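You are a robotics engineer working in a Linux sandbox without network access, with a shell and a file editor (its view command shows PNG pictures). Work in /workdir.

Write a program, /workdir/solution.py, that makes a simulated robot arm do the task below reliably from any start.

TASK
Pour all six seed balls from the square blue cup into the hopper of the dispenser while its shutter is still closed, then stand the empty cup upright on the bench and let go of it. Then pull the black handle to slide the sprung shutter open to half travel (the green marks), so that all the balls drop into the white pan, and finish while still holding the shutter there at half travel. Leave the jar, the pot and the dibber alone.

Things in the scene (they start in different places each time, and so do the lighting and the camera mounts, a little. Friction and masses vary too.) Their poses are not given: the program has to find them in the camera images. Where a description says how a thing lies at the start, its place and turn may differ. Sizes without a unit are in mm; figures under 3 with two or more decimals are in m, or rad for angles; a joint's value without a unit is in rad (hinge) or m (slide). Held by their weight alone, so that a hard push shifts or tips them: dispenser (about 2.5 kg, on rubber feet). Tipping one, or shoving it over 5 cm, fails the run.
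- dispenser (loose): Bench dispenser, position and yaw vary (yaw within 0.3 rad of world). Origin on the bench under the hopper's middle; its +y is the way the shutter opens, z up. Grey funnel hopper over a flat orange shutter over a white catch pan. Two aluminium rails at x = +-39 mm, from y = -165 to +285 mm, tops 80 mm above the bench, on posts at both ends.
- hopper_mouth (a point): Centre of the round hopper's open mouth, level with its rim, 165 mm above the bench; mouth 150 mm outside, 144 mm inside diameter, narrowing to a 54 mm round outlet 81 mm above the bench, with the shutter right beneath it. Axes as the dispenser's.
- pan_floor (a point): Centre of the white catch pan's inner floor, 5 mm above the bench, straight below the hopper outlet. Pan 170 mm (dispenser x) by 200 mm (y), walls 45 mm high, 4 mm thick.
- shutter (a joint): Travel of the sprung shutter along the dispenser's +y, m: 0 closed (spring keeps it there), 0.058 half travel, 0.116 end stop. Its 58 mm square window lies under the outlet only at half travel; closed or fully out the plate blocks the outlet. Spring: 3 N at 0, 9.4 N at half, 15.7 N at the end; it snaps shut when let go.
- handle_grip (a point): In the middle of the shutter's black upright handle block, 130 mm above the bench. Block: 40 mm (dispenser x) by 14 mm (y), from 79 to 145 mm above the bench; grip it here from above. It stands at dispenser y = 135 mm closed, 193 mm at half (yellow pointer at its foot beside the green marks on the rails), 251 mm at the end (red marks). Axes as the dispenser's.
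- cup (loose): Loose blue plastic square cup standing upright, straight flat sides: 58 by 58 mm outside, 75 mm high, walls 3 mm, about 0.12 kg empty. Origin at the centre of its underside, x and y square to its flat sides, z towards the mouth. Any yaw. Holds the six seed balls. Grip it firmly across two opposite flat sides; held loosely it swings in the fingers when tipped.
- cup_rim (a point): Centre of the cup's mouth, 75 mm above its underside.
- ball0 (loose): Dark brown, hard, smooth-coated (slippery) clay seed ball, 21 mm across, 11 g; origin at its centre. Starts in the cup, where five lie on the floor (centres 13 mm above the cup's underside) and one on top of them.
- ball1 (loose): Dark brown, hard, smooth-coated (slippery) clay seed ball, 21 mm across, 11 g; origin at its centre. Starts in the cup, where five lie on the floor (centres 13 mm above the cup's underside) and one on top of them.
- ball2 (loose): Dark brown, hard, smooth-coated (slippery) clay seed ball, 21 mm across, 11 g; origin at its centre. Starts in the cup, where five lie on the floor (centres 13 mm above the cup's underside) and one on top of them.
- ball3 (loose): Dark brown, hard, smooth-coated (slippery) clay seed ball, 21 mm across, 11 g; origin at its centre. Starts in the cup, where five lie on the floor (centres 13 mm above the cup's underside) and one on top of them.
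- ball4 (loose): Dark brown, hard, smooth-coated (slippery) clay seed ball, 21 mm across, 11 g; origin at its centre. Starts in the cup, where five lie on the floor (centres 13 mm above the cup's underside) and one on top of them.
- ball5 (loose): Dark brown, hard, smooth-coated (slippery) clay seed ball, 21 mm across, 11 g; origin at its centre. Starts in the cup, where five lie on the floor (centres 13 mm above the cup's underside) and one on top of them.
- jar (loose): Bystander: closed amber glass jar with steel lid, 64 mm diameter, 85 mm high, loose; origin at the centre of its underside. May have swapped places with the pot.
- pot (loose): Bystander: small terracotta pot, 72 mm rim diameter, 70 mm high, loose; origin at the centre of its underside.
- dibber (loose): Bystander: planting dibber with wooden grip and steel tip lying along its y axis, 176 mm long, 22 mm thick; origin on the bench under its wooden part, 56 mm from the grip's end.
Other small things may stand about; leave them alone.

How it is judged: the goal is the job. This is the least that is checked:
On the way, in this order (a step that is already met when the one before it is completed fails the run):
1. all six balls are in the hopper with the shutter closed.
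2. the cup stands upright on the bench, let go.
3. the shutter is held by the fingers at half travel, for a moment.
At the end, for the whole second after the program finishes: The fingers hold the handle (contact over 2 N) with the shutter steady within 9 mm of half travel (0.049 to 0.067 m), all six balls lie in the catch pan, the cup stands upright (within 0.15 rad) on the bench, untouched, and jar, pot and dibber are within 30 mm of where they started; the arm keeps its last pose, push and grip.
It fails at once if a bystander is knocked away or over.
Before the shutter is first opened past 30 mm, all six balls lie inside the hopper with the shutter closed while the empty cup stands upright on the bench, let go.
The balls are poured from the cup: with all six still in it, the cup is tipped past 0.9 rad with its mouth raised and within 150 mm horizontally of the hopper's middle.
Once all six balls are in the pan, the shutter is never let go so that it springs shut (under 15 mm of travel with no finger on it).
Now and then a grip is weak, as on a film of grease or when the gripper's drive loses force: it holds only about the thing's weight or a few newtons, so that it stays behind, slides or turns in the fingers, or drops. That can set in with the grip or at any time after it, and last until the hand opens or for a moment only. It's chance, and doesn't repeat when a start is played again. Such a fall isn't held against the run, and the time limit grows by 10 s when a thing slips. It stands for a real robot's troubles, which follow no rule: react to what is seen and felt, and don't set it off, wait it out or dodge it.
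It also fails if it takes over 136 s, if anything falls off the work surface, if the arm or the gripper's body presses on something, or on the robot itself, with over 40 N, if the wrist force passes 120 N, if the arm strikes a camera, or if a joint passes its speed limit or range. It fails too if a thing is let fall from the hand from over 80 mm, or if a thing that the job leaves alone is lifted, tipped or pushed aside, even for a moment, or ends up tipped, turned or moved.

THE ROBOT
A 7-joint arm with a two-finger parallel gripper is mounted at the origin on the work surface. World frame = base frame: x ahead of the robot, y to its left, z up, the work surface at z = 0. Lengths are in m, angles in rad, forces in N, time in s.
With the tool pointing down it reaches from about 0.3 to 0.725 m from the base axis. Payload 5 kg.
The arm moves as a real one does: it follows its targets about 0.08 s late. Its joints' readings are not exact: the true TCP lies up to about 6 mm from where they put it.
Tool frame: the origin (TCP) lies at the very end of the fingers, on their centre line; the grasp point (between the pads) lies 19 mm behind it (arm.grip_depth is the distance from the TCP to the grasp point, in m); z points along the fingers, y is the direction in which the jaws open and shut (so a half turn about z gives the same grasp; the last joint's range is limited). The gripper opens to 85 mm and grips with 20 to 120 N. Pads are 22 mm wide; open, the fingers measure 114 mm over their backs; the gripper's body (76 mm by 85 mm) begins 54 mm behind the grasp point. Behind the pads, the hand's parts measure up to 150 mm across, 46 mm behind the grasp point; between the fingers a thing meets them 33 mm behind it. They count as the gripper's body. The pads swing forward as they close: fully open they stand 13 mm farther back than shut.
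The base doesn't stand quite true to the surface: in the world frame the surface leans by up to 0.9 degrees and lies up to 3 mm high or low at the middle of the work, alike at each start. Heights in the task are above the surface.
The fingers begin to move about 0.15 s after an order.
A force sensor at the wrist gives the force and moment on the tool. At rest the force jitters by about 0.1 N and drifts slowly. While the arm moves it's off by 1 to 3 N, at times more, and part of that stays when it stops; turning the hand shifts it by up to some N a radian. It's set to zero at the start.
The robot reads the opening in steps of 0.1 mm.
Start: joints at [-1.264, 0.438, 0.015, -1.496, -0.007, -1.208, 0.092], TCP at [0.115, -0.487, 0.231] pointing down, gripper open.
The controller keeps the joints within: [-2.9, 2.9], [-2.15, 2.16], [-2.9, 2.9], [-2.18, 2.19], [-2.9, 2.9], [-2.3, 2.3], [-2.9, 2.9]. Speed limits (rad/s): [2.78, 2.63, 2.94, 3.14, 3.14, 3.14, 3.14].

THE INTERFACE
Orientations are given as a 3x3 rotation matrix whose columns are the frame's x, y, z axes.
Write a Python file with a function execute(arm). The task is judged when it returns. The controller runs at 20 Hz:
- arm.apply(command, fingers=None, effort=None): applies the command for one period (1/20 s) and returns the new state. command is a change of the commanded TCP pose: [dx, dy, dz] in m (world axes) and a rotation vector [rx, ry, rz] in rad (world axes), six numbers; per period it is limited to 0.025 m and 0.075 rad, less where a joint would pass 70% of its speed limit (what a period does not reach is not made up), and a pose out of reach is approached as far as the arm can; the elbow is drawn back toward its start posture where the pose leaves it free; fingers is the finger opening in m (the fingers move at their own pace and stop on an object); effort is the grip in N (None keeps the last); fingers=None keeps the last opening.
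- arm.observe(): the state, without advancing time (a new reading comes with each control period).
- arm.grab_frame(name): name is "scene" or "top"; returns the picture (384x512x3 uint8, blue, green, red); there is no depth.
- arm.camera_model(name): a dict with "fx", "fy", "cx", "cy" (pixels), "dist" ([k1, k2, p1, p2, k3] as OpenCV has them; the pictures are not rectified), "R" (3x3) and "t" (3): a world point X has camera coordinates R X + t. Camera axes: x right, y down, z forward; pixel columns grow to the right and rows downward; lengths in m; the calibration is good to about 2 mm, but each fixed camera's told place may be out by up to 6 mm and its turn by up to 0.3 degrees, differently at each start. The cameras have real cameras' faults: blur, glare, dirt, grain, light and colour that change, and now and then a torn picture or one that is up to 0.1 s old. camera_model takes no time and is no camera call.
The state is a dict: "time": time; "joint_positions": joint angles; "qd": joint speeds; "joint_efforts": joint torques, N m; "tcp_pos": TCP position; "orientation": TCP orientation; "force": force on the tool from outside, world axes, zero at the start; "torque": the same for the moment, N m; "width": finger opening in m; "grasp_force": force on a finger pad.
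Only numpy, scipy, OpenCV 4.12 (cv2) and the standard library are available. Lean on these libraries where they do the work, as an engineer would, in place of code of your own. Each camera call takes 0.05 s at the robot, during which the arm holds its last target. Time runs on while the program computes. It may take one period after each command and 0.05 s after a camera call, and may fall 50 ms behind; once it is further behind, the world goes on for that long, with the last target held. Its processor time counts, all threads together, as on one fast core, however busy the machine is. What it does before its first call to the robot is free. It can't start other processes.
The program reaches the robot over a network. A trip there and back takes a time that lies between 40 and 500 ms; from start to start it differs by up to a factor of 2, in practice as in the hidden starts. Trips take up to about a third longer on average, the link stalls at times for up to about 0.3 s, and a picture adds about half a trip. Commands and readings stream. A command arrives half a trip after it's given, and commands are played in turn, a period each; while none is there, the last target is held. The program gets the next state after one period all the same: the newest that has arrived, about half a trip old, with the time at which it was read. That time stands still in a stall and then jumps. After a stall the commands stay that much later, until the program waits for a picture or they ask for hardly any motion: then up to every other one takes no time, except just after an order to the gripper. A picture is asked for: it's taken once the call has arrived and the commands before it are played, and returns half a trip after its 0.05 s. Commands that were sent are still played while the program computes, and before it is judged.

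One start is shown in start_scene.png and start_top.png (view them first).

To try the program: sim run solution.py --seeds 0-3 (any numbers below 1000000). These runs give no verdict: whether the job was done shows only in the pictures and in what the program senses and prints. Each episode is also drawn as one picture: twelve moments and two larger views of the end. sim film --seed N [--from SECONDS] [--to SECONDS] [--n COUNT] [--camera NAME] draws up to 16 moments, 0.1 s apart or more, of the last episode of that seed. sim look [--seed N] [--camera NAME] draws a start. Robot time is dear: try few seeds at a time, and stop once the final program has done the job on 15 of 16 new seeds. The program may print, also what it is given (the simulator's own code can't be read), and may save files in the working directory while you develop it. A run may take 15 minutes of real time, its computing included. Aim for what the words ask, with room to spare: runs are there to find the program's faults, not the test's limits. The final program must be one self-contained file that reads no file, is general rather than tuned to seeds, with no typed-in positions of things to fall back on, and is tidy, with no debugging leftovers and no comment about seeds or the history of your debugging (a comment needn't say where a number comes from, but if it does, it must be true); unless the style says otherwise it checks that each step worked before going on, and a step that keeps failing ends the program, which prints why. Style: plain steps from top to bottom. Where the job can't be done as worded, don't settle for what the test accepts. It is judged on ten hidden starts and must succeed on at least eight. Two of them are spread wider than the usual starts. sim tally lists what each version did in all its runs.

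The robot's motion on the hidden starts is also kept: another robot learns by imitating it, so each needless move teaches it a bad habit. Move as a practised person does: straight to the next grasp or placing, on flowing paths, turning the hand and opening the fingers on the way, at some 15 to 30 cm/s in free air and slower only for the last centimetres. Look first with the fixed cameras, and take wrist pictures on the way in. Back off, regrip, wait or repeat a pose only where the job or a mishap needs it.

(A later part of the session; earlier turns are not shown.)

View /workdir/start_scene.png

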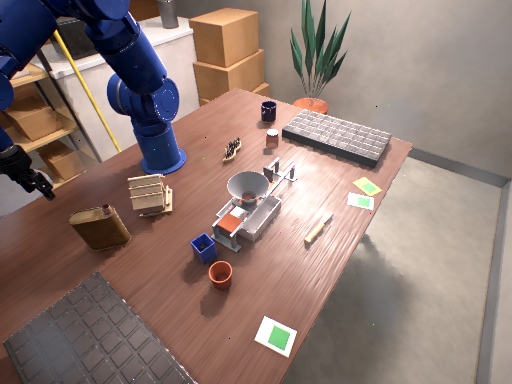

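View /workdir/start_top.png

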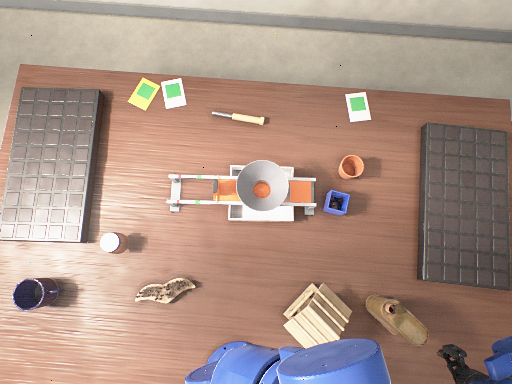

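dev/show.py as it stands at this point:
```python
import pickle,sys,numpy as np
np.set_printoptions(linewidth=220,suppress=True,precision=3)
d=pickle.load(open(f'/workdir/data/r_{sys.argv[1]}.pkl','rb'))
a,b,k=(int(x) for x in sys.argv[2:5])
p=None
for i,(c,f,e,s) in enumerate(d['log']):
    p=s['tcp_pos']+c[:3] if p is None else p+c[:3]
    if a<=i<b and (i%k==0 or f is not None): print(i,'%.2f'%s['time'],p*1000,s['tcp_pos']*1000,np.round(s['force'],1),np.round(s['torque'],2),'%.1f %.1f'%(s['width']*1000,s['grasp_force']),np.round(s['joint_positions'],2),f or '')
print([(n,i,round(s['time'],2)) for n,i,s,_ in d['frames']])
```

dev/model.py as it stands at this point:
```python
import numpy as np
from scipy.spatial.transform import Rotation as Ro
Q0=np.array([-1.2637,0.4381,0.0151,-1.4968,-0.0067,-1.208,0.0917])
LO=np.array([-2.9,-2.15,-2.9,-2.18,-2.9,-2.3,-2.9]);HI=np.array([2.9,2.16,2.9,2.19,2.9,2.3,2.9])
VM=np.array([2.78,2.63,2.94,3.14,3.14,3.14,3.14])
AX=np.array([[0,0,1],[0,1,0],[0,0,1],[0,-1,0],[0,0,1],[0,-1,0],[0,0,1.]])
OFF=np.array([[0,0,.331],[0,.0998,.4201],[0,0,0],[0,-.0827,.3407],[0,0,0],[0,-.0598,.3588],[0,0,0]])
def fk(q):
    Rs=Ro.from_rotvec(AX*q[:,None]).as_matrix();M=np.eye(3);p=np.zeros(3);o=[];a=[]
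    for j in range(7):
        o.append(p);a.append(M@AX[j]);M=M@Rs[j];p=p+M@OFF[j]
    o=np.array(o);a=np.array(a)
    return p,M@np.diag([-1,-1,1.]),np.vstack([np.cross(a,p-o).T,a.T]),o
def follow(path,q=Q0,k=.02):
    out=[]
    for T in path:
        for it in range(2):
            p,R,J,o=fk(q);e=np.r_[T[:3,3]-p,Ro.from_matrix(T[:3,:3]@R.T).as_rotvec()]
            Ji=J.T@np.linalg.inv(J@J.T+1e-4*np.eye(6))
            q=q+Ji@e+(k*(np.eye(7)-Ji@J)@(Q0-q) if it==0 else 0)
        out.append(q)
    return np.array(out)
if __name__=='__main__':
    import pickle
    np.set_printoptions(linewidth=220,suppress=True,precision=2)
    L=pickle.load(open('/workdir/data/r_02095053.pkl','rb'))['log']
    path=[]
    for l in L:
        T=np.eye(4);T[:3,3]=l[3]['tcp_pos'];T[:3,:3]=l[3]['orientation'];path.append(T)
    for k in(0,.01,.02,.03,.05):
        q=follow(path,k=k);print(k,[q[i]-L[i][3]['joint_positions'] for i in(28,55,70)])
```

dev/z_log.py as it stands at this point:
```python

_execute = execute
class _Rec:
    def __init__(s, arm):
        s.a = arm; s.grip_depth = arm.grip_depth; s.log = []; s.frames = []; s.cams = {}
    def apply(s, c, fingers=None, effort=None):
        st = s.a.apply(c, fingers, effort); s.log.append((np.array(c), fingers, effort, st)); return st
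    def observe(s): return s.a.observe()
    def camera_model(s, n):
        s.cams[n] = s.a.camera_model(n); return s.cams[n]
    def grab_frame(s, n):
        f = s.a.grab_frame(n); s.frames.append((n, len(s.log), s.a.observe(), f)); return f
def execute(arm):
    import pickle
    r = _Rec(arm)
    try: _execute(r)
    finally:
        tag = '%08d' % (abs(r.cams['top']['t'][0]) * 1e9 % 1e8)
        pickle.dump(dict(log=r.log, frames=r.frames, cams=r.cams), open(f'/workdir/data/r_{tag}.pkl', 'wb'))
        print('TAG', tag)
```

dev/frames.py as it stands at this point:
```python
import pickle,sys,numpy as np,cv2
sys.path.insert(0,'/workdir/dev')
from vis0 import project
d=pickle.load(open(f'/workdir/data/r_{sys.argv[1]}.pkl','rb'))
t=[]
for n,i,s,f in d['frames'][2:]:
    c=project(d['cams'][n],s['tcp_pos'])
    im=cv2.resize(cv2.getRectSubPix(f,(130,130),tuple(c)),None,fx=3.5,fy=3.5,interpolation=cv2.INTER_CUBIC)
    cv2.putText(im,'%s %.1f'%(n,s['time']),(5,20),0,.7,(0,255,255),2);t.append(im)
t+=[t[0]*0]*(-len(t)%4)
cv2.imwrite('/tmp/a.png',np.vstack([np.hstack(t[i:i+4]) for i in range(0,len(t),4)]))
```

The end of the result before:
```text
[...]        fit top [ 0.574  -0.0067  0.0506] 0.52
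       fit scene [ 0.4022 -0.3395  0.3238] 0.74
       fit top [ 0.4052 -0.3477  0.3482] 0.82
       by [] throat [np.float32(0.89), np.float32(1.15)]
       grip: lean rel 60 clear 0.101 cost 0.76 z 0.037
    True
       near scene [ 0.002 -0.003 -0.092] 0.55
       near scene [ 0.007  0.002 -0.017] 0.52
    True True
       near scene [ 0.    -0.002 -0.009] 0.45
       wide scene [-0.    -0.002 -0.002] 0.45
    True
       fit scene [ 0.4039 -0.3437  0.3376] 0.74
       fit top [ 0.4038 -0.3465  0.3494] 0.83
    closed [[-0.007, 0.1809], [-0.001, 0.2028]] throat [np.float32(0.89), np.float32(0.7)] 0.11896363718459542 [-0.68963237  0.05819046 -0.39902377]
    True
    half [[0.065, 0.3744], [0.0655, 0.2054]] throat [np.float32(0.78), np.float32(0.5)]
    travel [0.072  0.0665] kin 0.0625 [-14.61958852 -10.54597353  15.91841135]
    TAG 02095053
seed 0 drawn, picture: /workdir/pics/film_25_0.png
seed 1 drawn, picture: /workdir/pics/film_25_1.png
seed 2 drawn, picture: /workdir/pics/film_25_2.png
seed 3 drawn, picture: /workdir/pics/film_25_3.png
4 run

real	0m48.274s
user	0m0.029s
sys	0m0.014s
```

```bash
cd /workdir; cat > /tmp/t.py <<'E'
import pickle,sys
src=open('/workdir/dev/src.py').read()
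exec('\n'.join(l for l in src.split('\n') if '#DBG' not in l))
T=[]
for tag in('02818228','27023613','48255016','02095053'):
    d=pickle.load(open(f'/workdir/data/r_{tag}.pkl','rb'))
    class A:
        grip_depth=.0187;k=-1
        def camera_model(s,n): return d['cams'][n]
        def grab_frame(s,n): s.k+=1;return d['frames'][s.k][3]
        def observe(s): return d['frames'][s.k][2]
    a=A();c=Cameras(a);D,C,B=survey(c);h=Hand(a);home,grip=plan_grip(h,C,D,B)
    for k in range(3):
        if a.k+1>=len(d['frames']): T.append(T[0]*0);continue
        v=c.look(d['frames'][a.k+1][0]);tool=h.measured();cup=tool@np.linalg.inv(grip)
        ce=v.project(transform(cup,CUP_MIDDLE[None]))[0].astype(int)
        im=cv2.resize(v.image[ce[1]-35:ce[1]+35,ce[0]-35:ce[0]+35],None,fx=6,fy=6,interpolation=cv2.INTER_CUBIC).clip(0,255).astype(np.uint8)
        for q in v.project(transform(cup,CUP.mean(1))): cv2.circle(im,tuple(((q-ce+35.5)*6).astype(int)),1,(0,255,0),-1)
        T.append(im)
        cmd=d['log'][0][3]['tcp_pos']+sum(l[0][:3] for l in d['log'][:d['frames'][a.k][1]])
        print(tag,k,h.state['time'],np.round((tool[:3,3]-cmd)*1000,1),np.round(h.state['qd'],2),np.round(h.state['force'],1))
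cv2.imwrite('/tmp/a.png',np.vstack([np.hstack(T[i:i+3]) for i in range(0,12,3)]))
E
python3 /tmp/t.py; python3 dev/show.py 48255016 40 1000 4
```

View /tmp/a.png

```text
02818228 0 8.1167 [0.2 0.7 0.7] [-0.   -0.   -0.   -0.    0.   -0.01  0.  ] [ 0.5 -0.  -2.4]
02818228 1 11.0333 [1.1 0.5 2.8] [ 0. -0.  0.  0.  0.  0. -0.] [ 0.5 -1.8  0.8]
02818228 2 15.6417 [ 0.  -0.8  1.2] [-0.  0.  0. -0.  0.  0. -0.] [-0.5 -1.8  4.6]
27023613 0 8.3667 [-0.2 -0.3 -0.1] [ 0.  0. -0.  0. -0. -0. -0.] [ 0.   0.5 -1.3]
27023613 1 12.025 [ -2.  -11.3  13.3] [-0. -0. -0.  0.  0. -0. -0.] [-4.1 -1.4 91.6]
27023613 2 17.35 [-0.4 -0.9  0.3] [ 0. -0.  0.  0.  0. -0.  0.] [ 0.4  2.9 -0. ]
48255016 0 7.8167 [-9.6 -3.   4. ] [-0.01  0.03 -0.   -0.   -0.01  0.02 -0.01] [-0.6 -0.2 -1.5]
02095053 0 7.8083 [-0.1 -0.9  3.3] [-0.    0.03 -0.02  0.    0.01  0.01 -0.  ] [-0.3 -1.5 -2.2]
02095053 1 10.7 [ 0.5  0.1 -0.2] [-0. -0. -0.  0. -0. -0. -0.] [ 0.1 -0.5 -1.7]
02095053 2 15.4083 [-0.1 -0.1  0.1] [ 0.    0.   -0.    0.01  0.    0.    0.  ] [ 0.1 -0.9 -1.7]
40 3.34 [ 368.264 -258.29    65.638] [ 341.092 -287.288  183.319] [ 1.3 -0.7  2.5] [ 0.2  -0.24 -0.01] 85.4 0.0 [-0.17  0.64 -0.2  -1.57 -0.3  -1.25  2.32] 
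44 3.56 [ 368.264 -258.29    48.04 ] [ 360.028 -273.83   131.548] [ 1.3  1.  -0.2] [ 0.2  -0.3   0.01] 85.4 0.0 [-0.15  0.73 -0.18 -1.58 -0.29 -1.17  2.4 ] 
48 3.75 [ 368.264 -258.29    38.084] [ 362.134 -269.301   89.684] [-1.  -0.   0.5] [ 0.21 -0.29  0.02] 85.4 0.0 [-0.15  0.8  -0.17 -1.6  -0.29 -1.1   2.44] 
52 3.94 [ 368.264 -258.29    36.769] [ 362.256 -266.686   65.075] [0.7 0.4 0.4] [ 0.18 -0.26  0.02] 85.4 0.0 [-0.15  0.84 -0.16 -1.61 -0.29 -1.05  2.45] 
53 3.99 [ 368.264 -258.29    36.769] [ 362.387 -266.157   60.088] [0.3 0.6 0.1] [ 0.19 -0.27  0.01] 85.4 0.0 [-0.15  0.85 -0.16 -1.61 -0.3  -1.04  2.46] 
56 4.16 [ 368.264 -258.29    36.769] [ 361.523 -265.353   45.512] [-2.1 -0.   0.4] [ 0.2  -0.28  0.01] 85.4 0.0 [-0.16  0.87 -0.15 -1.62 -0.3  -1.02  2.47] 
60 4.36 [ 368.264 -258.29    36.769] [ 359.849 -266.107   38.103] [-0.4 -0.5 -0.1] [ 0.19 -0.28  0.  ] 85.4 0.0 [-0.16  0.89 -0.15 -1.62 -0.3  -1.01  2.48] 
64 4.57 [ 368.264 -258.29    36.769] [ 359.883 -266.205   37.69 ] [ 0.1 -0.1  0.5] [ 0.19 -0.27 -0.01] 85.4 0.0 [-0.16  0.89 -0.15 -1.62 -0.3  -1.01  2.48] 
68 4.74 [ 368.264 -258.29    36.769] [ 359.712 -266.115   37.427] [ 0.1 -0.4  0.5] [ 0.18 -0.27  0.  ] 62.7 0.0 [-0.16  0.89 -0.15 -1.62 -0.31 -1.01  2.48] 
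72 4.96 [ 368.264 -258.29    37.153] [ 359.694 -266.567   37.603] [ 1.   5.3 18.8] [ 0.16  0.71 -0.3 ] 58.0 43.8 [-0.16  0.89 -0.15 -1.62 -0.31 -1.01  2.48] 
76 5.16 [ 368.264 -258.29    46.775] [ 359.717 -266.848   37.553] [-1.9  8.3 32.2] [ 0.08  2.08 -0.62] 58.1 44.4 [-0.16  0.89 -0.15 -1.62 -0.31 -1.01  2.48] 
80 5.36 [ 368.284 -258.26    82.372] [ 359.748 -266.897   37.548] [-4.9  8.6 36.9] [-0.03  2.9  -0.89] 58.1 45.2 [-0.16  0.89 -0.15 -1.62 -0.31 -1.01  2.48] 
84 5.52 [ 372.479 -251.999  130.312] [ 359.767 -266.978   37.525] [-2.6 11.3 45. ] [ 0.01  3.03 -0.98] 58.1 46.2 [-0.16  0.89 -0.14 -1.62 -0.31 -1.01  2.48] 
88 5.76 [ 393.005 -221.372  158.124] [ 356.955 -266.13    52.055] [ 0.6 -1.8 -1.9] [ 0.3  -0.44  0.01] 58.0 47.6 [-0.16  0.86 -0.14 -1.62 -0.31 -1.04  2.47] 
92 5.97 [ 422.703 -177.057  173.338] [ 356.279 -266.323   99.6  ] [-2.2  0.7 -1.8] [ 0.27 -0.41  0.02] 58.0 47.6 [-0.16  0.78 -0.14 -1.61 -0.31 -1.13  2.44] 
96 6.15 [ 452.787 -132.165  188.022] [ 362.64  -261.811  138.965] [-1.2 -0.2 -1.7] [ 0.16 -0.36  0.04] 58.0 47.6 [-0.16  0.71 -0.14 -1.58 -0.3  -1.21  2.41] 
100 6.36 [482.872 -87.272 202.705] [ 386.372 -225.947  162.211] [-2.   1.7 -1.6] [ 0.24 -0.35  0.02] 58.0 47.6 [-0.1   0.67 -0.1  -1.55 -0.3  -1.28  2.4 ] 
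104 6.57 [512.957 -42.38  217.388] [ 419.372 -176.973  177.008] [ 1.9 -0.5 -2.9] [ 0.28 -0.34  0.02] 58.0 47.6 [-0.03  0.65 -0.05 -1.5  -0.29 -1.33  2.39] 
108 6.72 [542.196   3.175 230.833] [ 443.92  -141.785  188.804] [ 2.3  1.  -4.3] [ 0.28 -0.31  0.02] 58.0 47.6 [ 0.01  0.64 -0.01 -1.46 -0.29 -1.38  2.38] 
112 6.94 [566.975  52.227 237.754] [478.301 -90.315 206.579] [ 1.1  0.1 -0.5] [ 0.29 -0.25  0.01] 58.0 47.6 [ 0.07  0.64  0.04 -1.37 -0.29 -1.44  2.36] 
116 7.99 [583.222  90.849 239.525] [574.288  86.682 241.562] [-0.6 -0.1 -1.5] [ 0.22 -0.07  0.  ] 57.5 54.4 [ 0.22  0.7   0.24 -1.07 -0.33 -1.56  2.17] 
120 8.22 [581.453  84.695 238.68 ] [574.855  83.757 241.038] [-0.3 -0.5 -1.7] [ 0.22 -0.07 -0.  ] 57.5 54.4 [ 0.22  0.7   0.23 -1.07 -0.33 -1.56  2.17] 
124 8.40 [570.745  50.394 233.551] [575.051  83.381 240.911] [-0.1 -0.2 -1.7] [ 0.22 -0.08  0.01] 57.5 54.4 [ 0.22  0.7   0.23 -1.07 -0.34 -1.56  2.17] 
128 8.60 [548.328   2.094 222.688] [574.984  79.164 240.586] [ 0.6 -0.3 -2.5] [ 0.23 -0.08  0.01] 57.5 54.4 [ 0.22  0.7   0.22 -1.07 -0.34 -1.56  2.17] 
132 8.78 [519.003 -43.234 208.384] [574.333  70.097 238.897] [ 0.6 -0.1 -2. ] [ 0.34 -0.17  0.02] 57.5 54.4 [ 0.22  0.71  0.21 -1.07 -0.33 -1.57  2.19] 
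136 9.02 [488.918 -88.126 193.701] [559.868  26.501 231.327] [-0.6  0.1 -1.3] [ 0.34 -0.29  0.05] 57.5 54.4 [ 0.21  0.74  0.14 -1.07 -0.33 -1.6   2.28] 
140 9.22 [ 458.833 -133.018  179.018] [532.241 -17.702 216.118] [ 2.1  0.3 -5.4] [ 0.38 -0.29  0.01] 57.5 54.4 [ 0.17  0.74  0.09 -1.14 -0.31 -1.58  2.33] 
144 9.42 [ 428.749 -177.91   164.334] [501.703 -62.641 202.014] [-1.   0.5 -0.9] [ 0.3  -0.26  0.02] 57.5 54.4 [ 0.14  0.72  0.03 -1.25 -0.29 -1.51  2.35] 
148 9.57 [ 399.616 -221.381  148.344] [479.664 -96.252 192.314] [ 2.4 -1.3 -2.5] [ 0.32 -0.3   0.01] 57.5 54.4 [ 0.11  0.71 -0.02 -1.32 -0.28 -1.47  2.37] 
152 9.81 [ 382.125 -247.482  116.457] [ 443.996 -150.212  176.517] [ 0.4 -2.  -3.6] [ 0.32 -0.35  0.02] 57.5 54.4 [ 0.05  0.71 -0.08 -1.4  -0.28 -1.4   2.39] 
156 10.00 [ 379.558 -251.312   72.381] [ 417.795 -189.399  167.009] [-3.  -0.4  0.7] [ 0.24 -0.25  0.  ] 57.5 54.4 [-0.    0.72 -0.12 -1.45 -0.28 -1.35  2.4 ] 
160 10.22 [ 379.558 -251.312   49.361] [ 392.038 -228.399  148.52 ] [-1.3 -2.1 -0.9] [ 0.26 -0.36  0.01] 57.5 54.4 [-0.07  0.74 -0.15 -1.49 -0.28 -1.29  2.41] 
164 10.42 [ 379.558 -251.312   37.587] [ 374.062 -255.909  118.468] [-2.  -2.  -0.3] [ 0.19 -0.38  0.03] 57.5 54.4 [-0.11  0.79 -0.17 -1.52 -0.28 -1.22  2.43] 
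168 10.57 [ 379.558 -251.312   31.126] [ 369.639 -260.73    84.365] [-0.5 -0.2 -3.4] [ 0.28 -0.45  0.01] 57.5 54.4 [-0.12  0.85 -0.17 -1.54 -0.29 -1.15  2.46] 
172 10.82 [ 379.558 -251.312   30.326] [ 369.346 -260.665   50.438] [-0.5 -1.2 -1.5] [ 0.3  -0.46  0.01] 57.5 54.4 [-0.13  0.91 -0.16 -1.56 -0.3  -1.09  2.49] 
[('scene', 0, 0.46), ('top', 0, 1.09), ('scene', 116, 7.82)]
```

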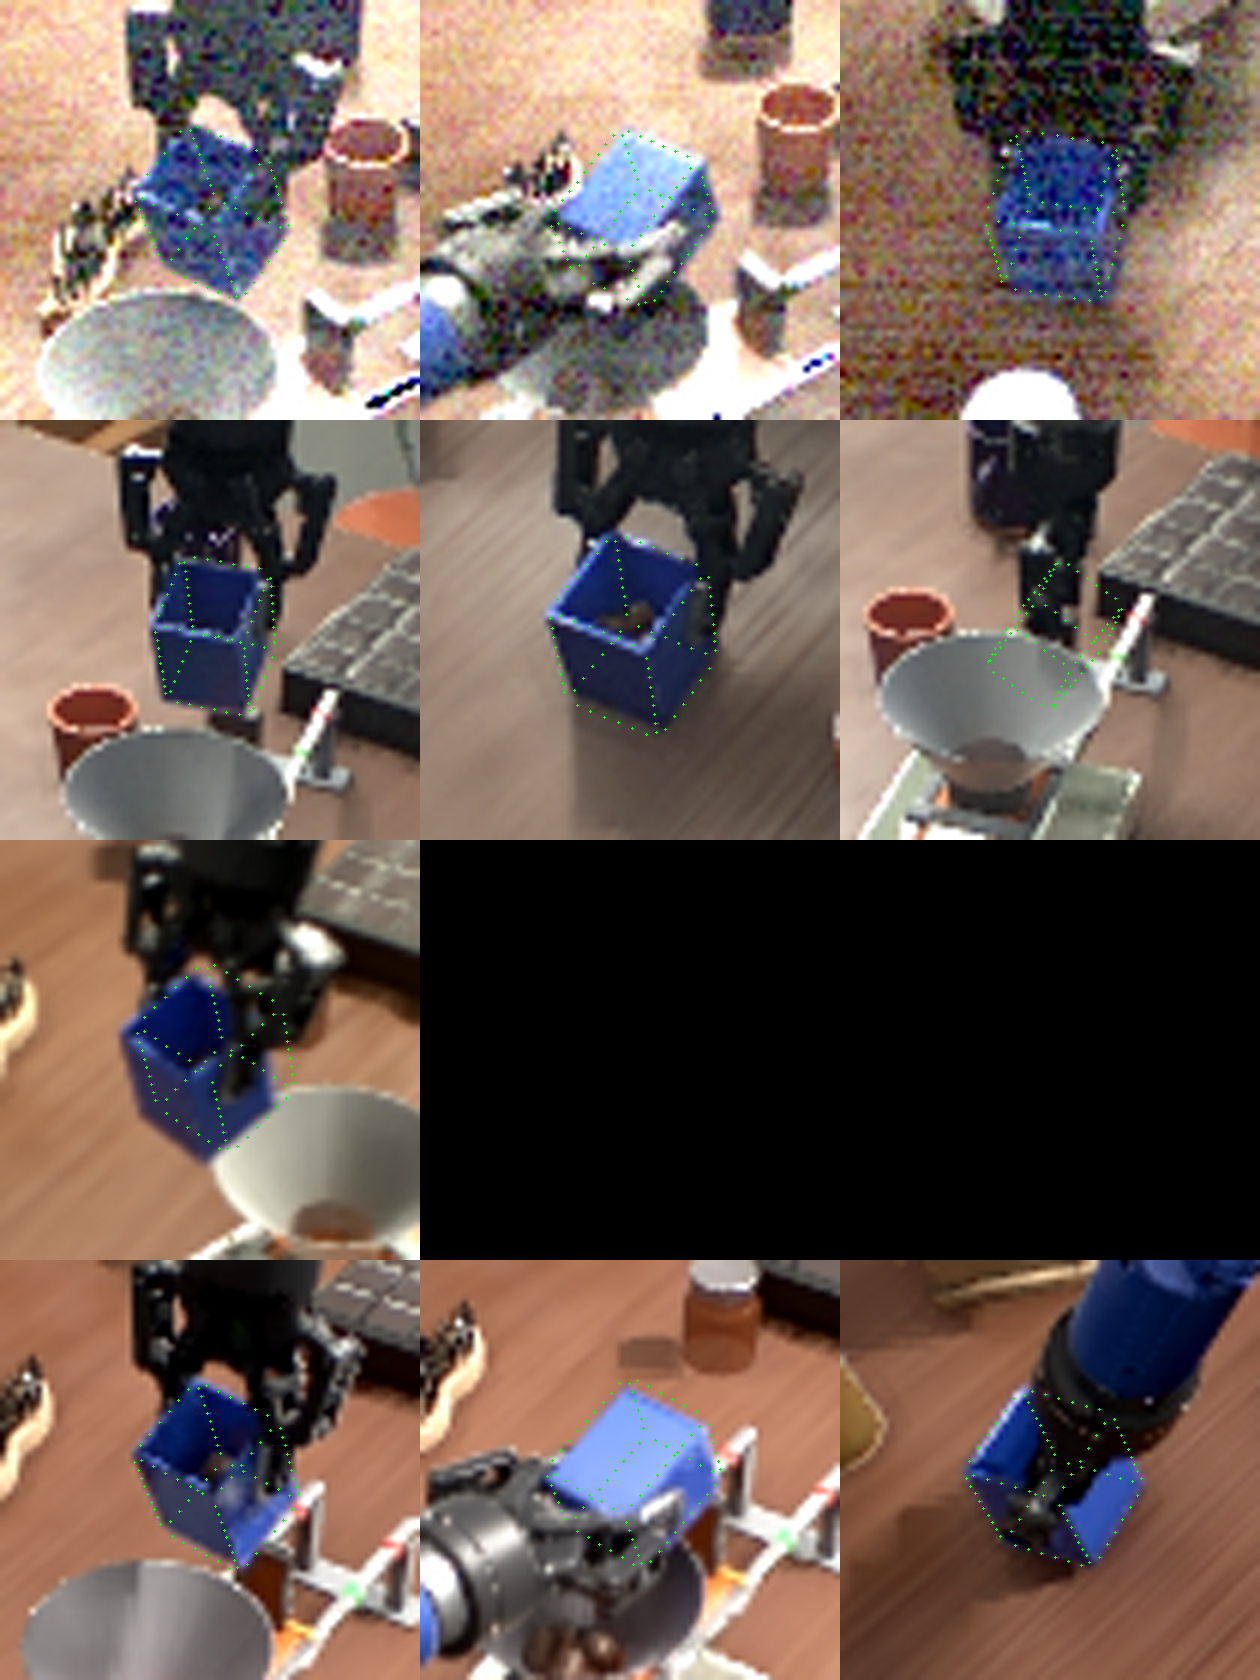

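```bash
cd /workdir; cat > dev/touch.py <<'E'

def do_job(arm):
    cameras = Cameras(arm)
    D, cup, by = survey(cameras)
    hand = Hand(arm)
    inv = np.linalg.inv(D)
    def probe(goal, label):
        f0 = hand.state['force'].copy(); rec = []
        def stop(s):
            rec.append(np.r_[transform(inv, s['tcp_pos'][None])[0], s['force'] - f0]); return np.linalg.norm(s['force'] - f0) > 3
        hit = not hand.move([leg(goal, 0.008)], stop_if=stop)
        print(label, hit, np.round(rec[-1][:3] * 1000, 1), np.round(rec[-1][3:], 1))
    H = lambda t, z: at_handle(hand, D, t, z + 0.0187)
    hand.move([leg(at_height(H(0, 0), 0.22), FAST, 0.8), leg(H(0.002, 0.16))], fingers=0.052)
    hand.move([leg(H(0.002, 0.118), 0.06)]); hand.wait(0.6)
    probe(H(0.025, 0.118), 'handle face')
    hand.move([leg(H(0.0, 0.118), 0.06)]); hand.wait(0.6)
    probe(H(-0.03, 0.118), 'rim at 118')
    hand.move([leg(H(0.0, 0.118), 0.06), leg(H(0.0, 0.16)), leg(H(0.03, 0.16)), leg(H(0.027, 0.152))]); hand.wait(0.6)
    probe(H(0.027, 0.125), 'top')
    hand.move([leg(H(0.027, 0.16))])
E
cat dev/src.py dev/touch.py > dev/t1.py; sim run dev/t1.py --seeds 1,3,5 2>&1 | grep -v fit
cat > dev/speeds.py <<'E'
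import sys;sys.path.insert(0,'/workdir/dev')
src=open('/workdir/dev/src.py').read()
exec('\n'.join(l for l in src.split('\n') if '#DBG' not in l))
from model import *
np.set_printoptions(linewidth=220,suppress=True,precision=2)
p,R,_,_=fk(Q0);T0=shift(*p);T0[:3,:3]=R
class H(Hand):
    def __init__(s): s.pose=T0;s.grip_depth=.0187;s.segs=[];s.state={'width':.058,'grasp_force':45,'force':np.zeros(3)}
    def move(s,legs,**k):
        path=trajectory(s.pose,legs);s.segs.append(path);s.pose=path[-1];return True
    def close(s,*a): return True
    def step(s,*a,**k): pass
    def measured(s): return s.pose
cup_in_hand=lambda c,h,g:g
rng=np.random.default_rng(0);rows=[]
for n in range(int(sys.argv[1])):
    while 1:
        d=np.array([rng.uniform(.38,.68),rng.uniform(-.08,.2),rng.uniform(-.35,.35)]);c=np.array([rng.uniform(.34,.63),rng.uniform(-.47,-.16),rng.uniform(0,6.3)])
        D=on_bench(*d);C=on_bench(*c)
        if np.linalg.norm(transform(D,RAILS[:,0])[:,:2]-c[:2],axis=1).min()>.065 and np.hypot(*c[:2])<.72 and np.hypot(*d[:2])<.69 and np.hypot(*c[:2])>.41:break
    while 1:
        j=np.array([rng.uniform(.62,.76),rng.uniform(-.38,-.22)])
        if np.linalg.norm(j-c[:2])>.105:break
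    h=H();home,grip=plan_grip(h,C,D,[j]);grip_cup(h,home,grip);pour(h,None,D,home,grip)
    run_rest(h,D,home,grip) if 'run_rest' in dir() else None
    put_back(h,None,D,home,grip,*([grip] if put_back.__code__.co_argcount==6 else []));go_to_handle(h,D)
    q=Q0;sp=[];allq=[]
    for path in h.segs:
        Q=follow(path,q);v=np.abs(np.diff(np.vstack([q,Q]),axis=0))/.05/VM;sp.append(v.max());q=Q[-1];allq.append(Q)
    Q=np.vstack(allq);m=np.minimum(Q-LO,HI-Q).min(0)
    ob=np.array([(*p[:2],.006,.08) for p in transform(D,RAILS[:,0])]+[(*j,.035,.085)])
    rel=np.degrees(wrap(heading(-home[:,0])-heading(home[:,3])))
    rows.append(np.r_[sp[:5],m.min(),np.abs(Q[:,3]).min(),clearance(home@grip,ob)*1000,sum(len(p) for p in h.segs)*.05,rel])
    if max(sp)>.58 or m.min()<.08 or rows[-1][6]<.35 or rows[-1][7]<8: print(d,c,'r %.2f'%np.hypot(*c[:2]),rows[-1],'j',m.argmin()+1,'z %.3f'%grip[2,3])
rows=np.array(rows);print(np.percentile(rows,[0,5,50,95,100],axis=0))
E
OMP_NUM_THREADS=1 python3 dev/speeds.py 200
```

```text
seed 1: ran (19.81 s, 0.13 s of it while the program computed)
  peaks (forces smoothed over 0.04 s; joint_speed as a share of its limit): {'wrist_N': 47.81, 'joint_speed': 0.28}
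  printed:
       by [[0.6880000000000004, -0.2679999999999997]] throat [np.float32(0.82), np.float32(1.25)]
    handle face True [ -0.  146.6 118.5] [ 1.5 -3.1 -1. ]
    rim at 118 True [ -0.7 115.4 117.1] [-0.6  3.1  0.4]
    top True [  0.3 161.  139.1] [-0.3  0.2  7.1]
seed 3: ran (19.34 s, 0.14 s of it while the program computed)
  peaks (forces smoothed over 0.04 s; joint_speed as a share of its limit): {'wrist_N': 45.28, 'joint_speed': 0.2}
  printed:
       by [] throat [np.float32(0.89), np.float32(1.15)]
    handle face True [  0.  151.3 118.5] [ 0.4 -3.3 -0.6]
    rim at 118 True [  0.3 119.9 118.5] [-1.6  4.   2. ]
    top True [  0.3 160.7 140.6] [-0.2  0.7  6.2]
seed 5: ran (20.5 s, 0.12 s of it while the program computed)
  peaks (forces smoothed over 0.04 s; joint_speed as a share of its limit): {'wrist_N': 46.73, 'joint_speed': 0.35}
  printed:
       by [] throat [np.float32(1.06), np.float32(1.29)]
    handle face True [1.000e-01 1.516e+02 1.185e+02] [ 0.2 -3.3  0.6]
    rim at 118 True [1.000e-01 1.185e+02 1.186e+02] [0.4 3.2 1.5]
    top True [  0.2 161.7 139.5] [-2.   1.2 10.1]
seed 1 drawn, picture: /workdir/pics/film_28_1.png
seed 3 drawn, picture: /workdir/pics/film_28_3.png
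seed 5 drawn, picture: /workdir/pics/film_28_5.png
3 run
[0.66 0.02 0.05] [ 0.43 -0.29  2.13] r 0.52 [ 0.71  0.17  0.28  0.34  0.35  0.48  0.65 93.36 16.7  65.38] j 7 z 0.037
[ 0.63 -0.06 -0.11] [ 0.46 -0.17  3.54] r 0.50 [ 0.65  0.25  0.29  0.34  0.37  0.22  0.77 26.39 15.7  43.09] j 7 z 0.037
[ 0.65 -0.02 -0.26] [ 0.42 -0.29  3.49] r 0.51 [ 0.73  0.17  0.29  0.34  0.34  0.34  0.74 75.75 16.45 54.24] j 7 z 0.037
[0.55 0.09 0.24] [ 0.38 -0.34  5.73] r 0.51 [  0.74   0.17   0.33   0.39   0.34   0.39   1.21 118.32  16.85 100.45] j 4 z 0.037
[ 0.5   0.15 -0.34] [ 0.45 -0.45  4.11] r 0.63 [  0.6    0.18   0.34   0.41   0.21   0.57   1.19 124.86  18.05 100.55] j 4 z 0.037
[ 0.66 -0.04  0.26] [ 0.36 -0.35  2.71] r 0.50 [  0.78   0.25   0.28   0.34   0.35   0.34   0.59 217.19  16.4  109.71] j 4 z 0.037
[ 0.48  0.2  -0.13] [ 0.39 -0.2   5.12] r 0.44 [  0.74   0.18   0.34   0.41   0.32   0.19   1.22 142.19  16.95  49.87] j 7 z 0.037
[0.66 0.13 0.25] [ 0.41 -0.43  4.22] r 0.59 [  0.64   0.19   0.28   0.35   0.31   0.51   0.57 185.88  17.95 107.86] j 4 z 0.037
[ 0.67  0.08 -0.35] [ 0.56 -0.17  3.72] r 0.59 [  0.34   0.39   0.3    0.38   2.35   0.17   0.2   23.52  15.45 139.39] j 4 z 0.037
[ 0.64  0.1  -0.  ] [ 0.39 -0.26  2.  ] r 0.47 [  0.76   0.17   0.28   0.35   0.34   0.35   0.75 161.08  17.15  58.77] j 7 z 0.037
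[0.43 0.19 0.21] [ 0.48 -0.22  3.8 ] r 0.53 [ 0.61  0.19  0.4   0.48  0.33  0.35  1.17 95.66 17.35 62.03] j 7 z 0.037
[ 0.62 -0.02 -0.1 ] [ 0.46 -0.3   0.71] r 0.55 [ 0.65  0.14  0.3   0.35  0.34  0.49  0.9  75.75 16.1  73.89] j 4 z 0.037
[ 0.52 -0.01 -0.3 ] [ 0.35 -0.29  1.2 ] r 0.45 [  0.79   0.22   0.34   0.4    0.34   0.18   1.32  75.75  15.35 109.04] j 4 z 0.037
[ 0.63 -0.03  0.17] [ 0.37 -0.34  2.5 ] r 0.50 [  0.8    0.18   0.3    0.35   0.35   0.39   0.84 154.68  16.35  96.  ] j 4 z 0.037
[0.65 0.05 0.18] [ 0.48 -0.25  2.  ] r 0.54 [ 0.66  0.17  0.28  0.34  0.35  0.31  0.73 77.67 16.8  52.  ] j 7 z 0.037
[ 0.38 -0.03 -0.06] [ 0.45 -0.43  2.69] r 0.62 [  0.56   0.18   0.5    0.59   0.34   0.09   1.31 122.18  16.35 108.04] j 4 z 0.037
[0.64 0.09 0.2 ] [ 0.39 -0.37  2.37] r 0.54 [  0.76   0.16   0.29   0.35   0.33   0.49   0.73 154.64  17.45  89.3 ] j 4 z 0.037
[ 0.65  0.06 -0.24] [ 0.41 -0.33  5.37] r 0.52 [  0.76   0.16   0.28   0.34   0.33   0.48   0.65 162.85  16.9   76.58] j 4 z 0.037
[ 0.53 -0.02  0.3 ] [ 0.4  -0.3   3.76] r 0.50 [ 0.76  0.15  0.34  0.4   0.39  0.37  1.28 75.75 16.2  72.26] j 4 z 0.037
[0.54 0.03 0.2 ] [ 0.47 -0.24  3.57] r 0.53 [ 0.66  0.16  0.34  0.4   0.37  0.31  0.97 32.06 16.4  51.49] j 7 z 0.037
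[0.41 0.1  0.15] [ 0.45 -0.4   2.58] r 0.60 [  0.6    0.19   0.46   0.55   0.32   0.21   1.29 144.21  17.4   99.8 ] j 4 z 0.037
[0.61 0.01 0.25] [ 0.34 -0.27  1.9 ] r 0.44 [  0.7    0.16   0.3    0.36   0.36   0.37   0.95 174.78  17.1   57.52] j 7 z 0.037
[ 0.44  0.1  -0.  ] [ 0.39 -0.2   5.56] r 0.44 [ 0.68  0.17  0.42  0.5   0.37  0.28  1.5  41.87 15.9  74.86] j 4 z 0.037
[0.61 0.13 0.04] [ 0.39 -0.35  1.83] r 0.52 [  0.66   0.18   0.3    0.35   0.32   0.31   0.89 226.14  18.2   56.89] j 7 z 0.037
[0.58 0.18 0.13] [ 0.45 -0.19  5.21] r 0.48 [  0.66   0.17   0.3    0.36   0.34   0.26   1.01 109.71  17.1   51.54] j 7 z 0.037
[ 0.47  0.14 -0.16] [ 0.36 -0.26  5.04] r 0.44 [  0.72   0.2    0.38   0.45   0.33   0.25   1.29 152.98  17.05  54.05] j 7 z 0.037
[ 0.62  0.04 -0.32] [ 0.39 -0.44  2.1 ] r 0.59 [  0.67   0.16   0.3    0.35   0.3    0.6    0.82 210.68  17.55  78.56] j 4 z 0.037
[0.62 0.03 0.25] [ 0.47 -0.43  5.37] r 0.64 [  0.64   0.15   0.3    0.35   0.33   0.61   0.83 118.83  17.55  79.88] j 4 z 0.037
[0.64 0.07 0.17] [ 0.42 -0.4   5.34] r 0.58 [  0.72   0.15   0.29   0.35   0.33   0.57   0.77 138.66  17.65  80.19] j 4 z 0.037
[ 0.49  0.16 -0.02] [ 0.44 -0.36  5.2 ] r 0.57 [  0.72   0.19   0.35   0.42   0.3    0.44   1.01 135.16  17.85  67.44] j 7 z 0.037
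[ 0.64  0.13 -0.21] [ 0.36 -0.42  3.12] r 0.55 [  0.66   0.24   0.29   0.35   0.42   0.28   0.49 227.33  17.85 137.35] j 4 z 0.037
[0.54 0.02 0.07] [ 0.34 -0.42  3.4 ] r 0.54 [  0.61   0.19   0.34   0.39   0.33   0.46   1.09 213.21  17.9   65.4 ] j 7 z 0.037
[ 0.65 -0.04 -0.17] [ 0.53 -0.24  0.32] r 0.58 [ 0.6   0.23  0.28  0.34  0.35  0.23  0.51 15.09 16.   42.46] j 7 z 0.044
[ 0.63 -0.08  0.27] [ 0.44 -0.28  5.9 ] r 0.52 [  0.6    0.22   0.29   0.34   0.38   0.34   0.79  73.61  15.65 100.31] j 4 z 0.037
[0.45 0.12 0.22] [ 0.41 -0.2   1.12] r 0.46 [ 0.64  0.18  0.42  0.49  0.37  0.23  1.5  75.04 16.15 90.35] j 4 z 0.037
[0.47 0.02 0.14] [ 0.43 -0.31  4.1 ] r 0.53 [ 0.64  0.15  0.39  0.47  0.37  0.32  1.45 75.75 16.1  90.4 ] j 4 z 0.037
[0.48 0.09 0.03] [ 0.36 -0.36  3.55] r 0.51 [  0.67   0.2    0.38   0.46   0.33   0.45   1.25 204.31  17.55  68.4 ] j 7 z 0.037
[ 0.52 -0.02 -0.16] [ 0.35 -0.29  2.67] r 0.46 [  0.78   0.21   0.34   0.4    0.36   0.25   1.31  71.34  15.4  102.56] j 4 z 0.037
[0.48 0.11 0.05] [ 0.43 -0.33  2.32] r 0.54 [  0.7    0.18   0.37   0.45   0.33   0.48   1.31 108.59  16.9   80.  ] j 4 z 0.037
[ 0.4  -0.02 -0.29] [ 0.38 -0.43  2.35] r 0.58 [  0.73   0.19   0.48   0.57   0.33   0.25   1.29 127.74  16.25  93.09] j 4 z 0.037
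[ 0.39  0.2  -0.18] [ 0.35 -0.28  3.48] r 0.45 [  0.71   0.23   0.44   0.52   0.31   0.22   1.4  170.22  17.5   57.23] j 7 z 0.037
[ 0.38 -0.04  0.22] [ 0.44 -0.3   0.35] r 0.53 [  0.4    0.26   0.49   0.57   0.37  -0.02   1.5   25.71  14.9  144.24] j 4 z 0.044
[ 0.53  0.14 -0.17] [ 0.38 -0.17  5.5 ] r 0.42 [ 0.7   0.18  0.33  0.39  0.34  0.25  1.21 75.75 16.2  69.14] j 4 z 0.037
[0.48 0.11 0.28] [ 0.41 -0.16  0.24] r 0.44 [ 0.71  0.2   0.37  0.45  0.46 -3.08  1.11 38.21 16.7  35.09] j 7 z 0.037
[ 0.68  0.12 -0.11] [ 0.61 -0.25  2.1 ] r 0.66 [  0.27   0.36   0.29   0.36   1.29   0.34   0.26  95.39  16.55 142.58] j 4 z 0.037
[ 0.48 -0.07  0.14] [ 0.37 -0.45  4.13] r 0.59 [  0.76   0.16   0.38   0.45   0.35   0.27   1.41 108.21  16.2  107.59] j 4 z 0.037
[ 0.61 -0.02  0.25] [ 0.34 -0.41  6.14] r 0.53 [  0.76   0.21   0.31   0.36   0.32   0.27   0.89 233.58  16.45 132.02] j 4 z 0.037
[ 0.38  0.03 -0.05] [ 0.49 -0.26  0.97] r 0.56 [ 0.56  0.21  0.51  0.59  0.37  0.14  1.29 56.09 16.05 83.22] j 4 z 0.037
[0.68 0.04 0.12] [ 0.42 -0.43  1.22] r 0.60 [  0.58   0.25   0.28   0.35   0.31   0.49   0.45 105.01  17.25 115.07] j 4 z 0.037
[ 0.47  0.15 -0.22] [ 0.45 -0.27  5.75] r 0.52 [  0.6    0.16   0.38   0.45   0.31   0.37   1.42 118.26  16.5   90.24] j 4 z 0.037
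[ 0.39  0.1  -0.34] [ 0.36 -0.46  3.61] r 0.58 [  0.63   0.22   0.47   0.56   0.28   0.32   1.09 235.02  17.95  79.37] j 4 z 0.037
[0.43 0.   0.34] [ 0.35 -0.21  1.03] r 0.41 [ 0.68  0.22  0.45  0.52  0.41  0.05  1.5  17.43 15.35 89.8 ] j 4 z 0.044
[0.56 0.2  0.14] [ 0.4  -0.28  5.61] r 0.49 [  0.71   0.16   0.31   0.37   0.32   0.37   1.07 175.87  17.35  87.3 ] j 4 z 0.037
[ 0.52  0.13 -0.01] [ 0.37 -0.46  2.19] r 0.59 [  0.67   0.19   0.34   0.4    0.3    0.59   1.15 244.14  18.25  86.63] j 4 z 0.037
[ 0.51 -0.04 -0.07] [ 0.5  -0.31  0.64] r 0.59 [ 0.6   0.19  0.35  0.41  0.36  0.51  0.93 18.66 15.95 68.06] j 4 z 0.037
[0.65 0.14 0.27] [ 0.43 -0.45  5.72] r 0.62 [  0.61   0.16   0.28   0.35   0.3    0.57   0.63 145.39  18.3  104.57] j 4 z 0.037
[ 0.41  0.19 -0.23] [ 0.44 -0.22  0.79] r 0.49 [  0.65   0.19   0.43   0.51   0.31   0.37   1.37 119.29  16.75  71.96] j 4 z 0.037
[ 0.48  0.16 -0.14] [ 0.51 -0.36  0.69] r 0.63 [ 0.59  0.22  0.36  0.43  0.29  0.55  0.84 70.75 17.7  74.8 ] j 7 z 0.037
[ 0.54  0.14 -0.18] [ 0.43 -0.34  2.29] r 0.55 [  0.71   0.17   0.33   0.39   0.3    0.5    1.13 182.05  17.3   79.68] j 4 z 0.037
[ 0.39 -0.04  0.22] [ 0.54 -0.47  4.8 ] r 0.71 [  0.3    0.19   0.49   0.58   0.31  -0.01   1.3  154.61  16.85 136.12] j 4 z 0.037
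[ 0.67 -0.07  0.09] [ 0.35 -0.35  1.97] r 0.49 [  0.67   0.2    0.27   0.34   0.35   0.51   0.55 156.21  17.1   68.35] j 4 z 0.037
[ 0.64  0.11 -0.1 ] [ 0.39 -0.46  2.07] r 0.60 [  0.65   0.17   0.29   0.35   0.31   0.58   0.75 111.78  18.45  77.79] j 7 z 0.037
[[   0.16    0.13    0.27    0.34    0.15   -3.08    0.2    10.44   14.65 -179.45]
 [   0.19    0.15    0.28    0.34    0.2     0.13    0.54   17.26   15.35   42.31]
 [   0.46    0.2     0.34    0.39    0.32    0.36    1.09   76.11   16.45  105.52]
 [   0.74    0.3     0.46    0.55    0.4     0.57    1.5   186.8    17.95  157.18]
 [   0.8     0.39    0.51    0.59    2.35    0.61    1.5   244.14   18.55  174.86]]
```

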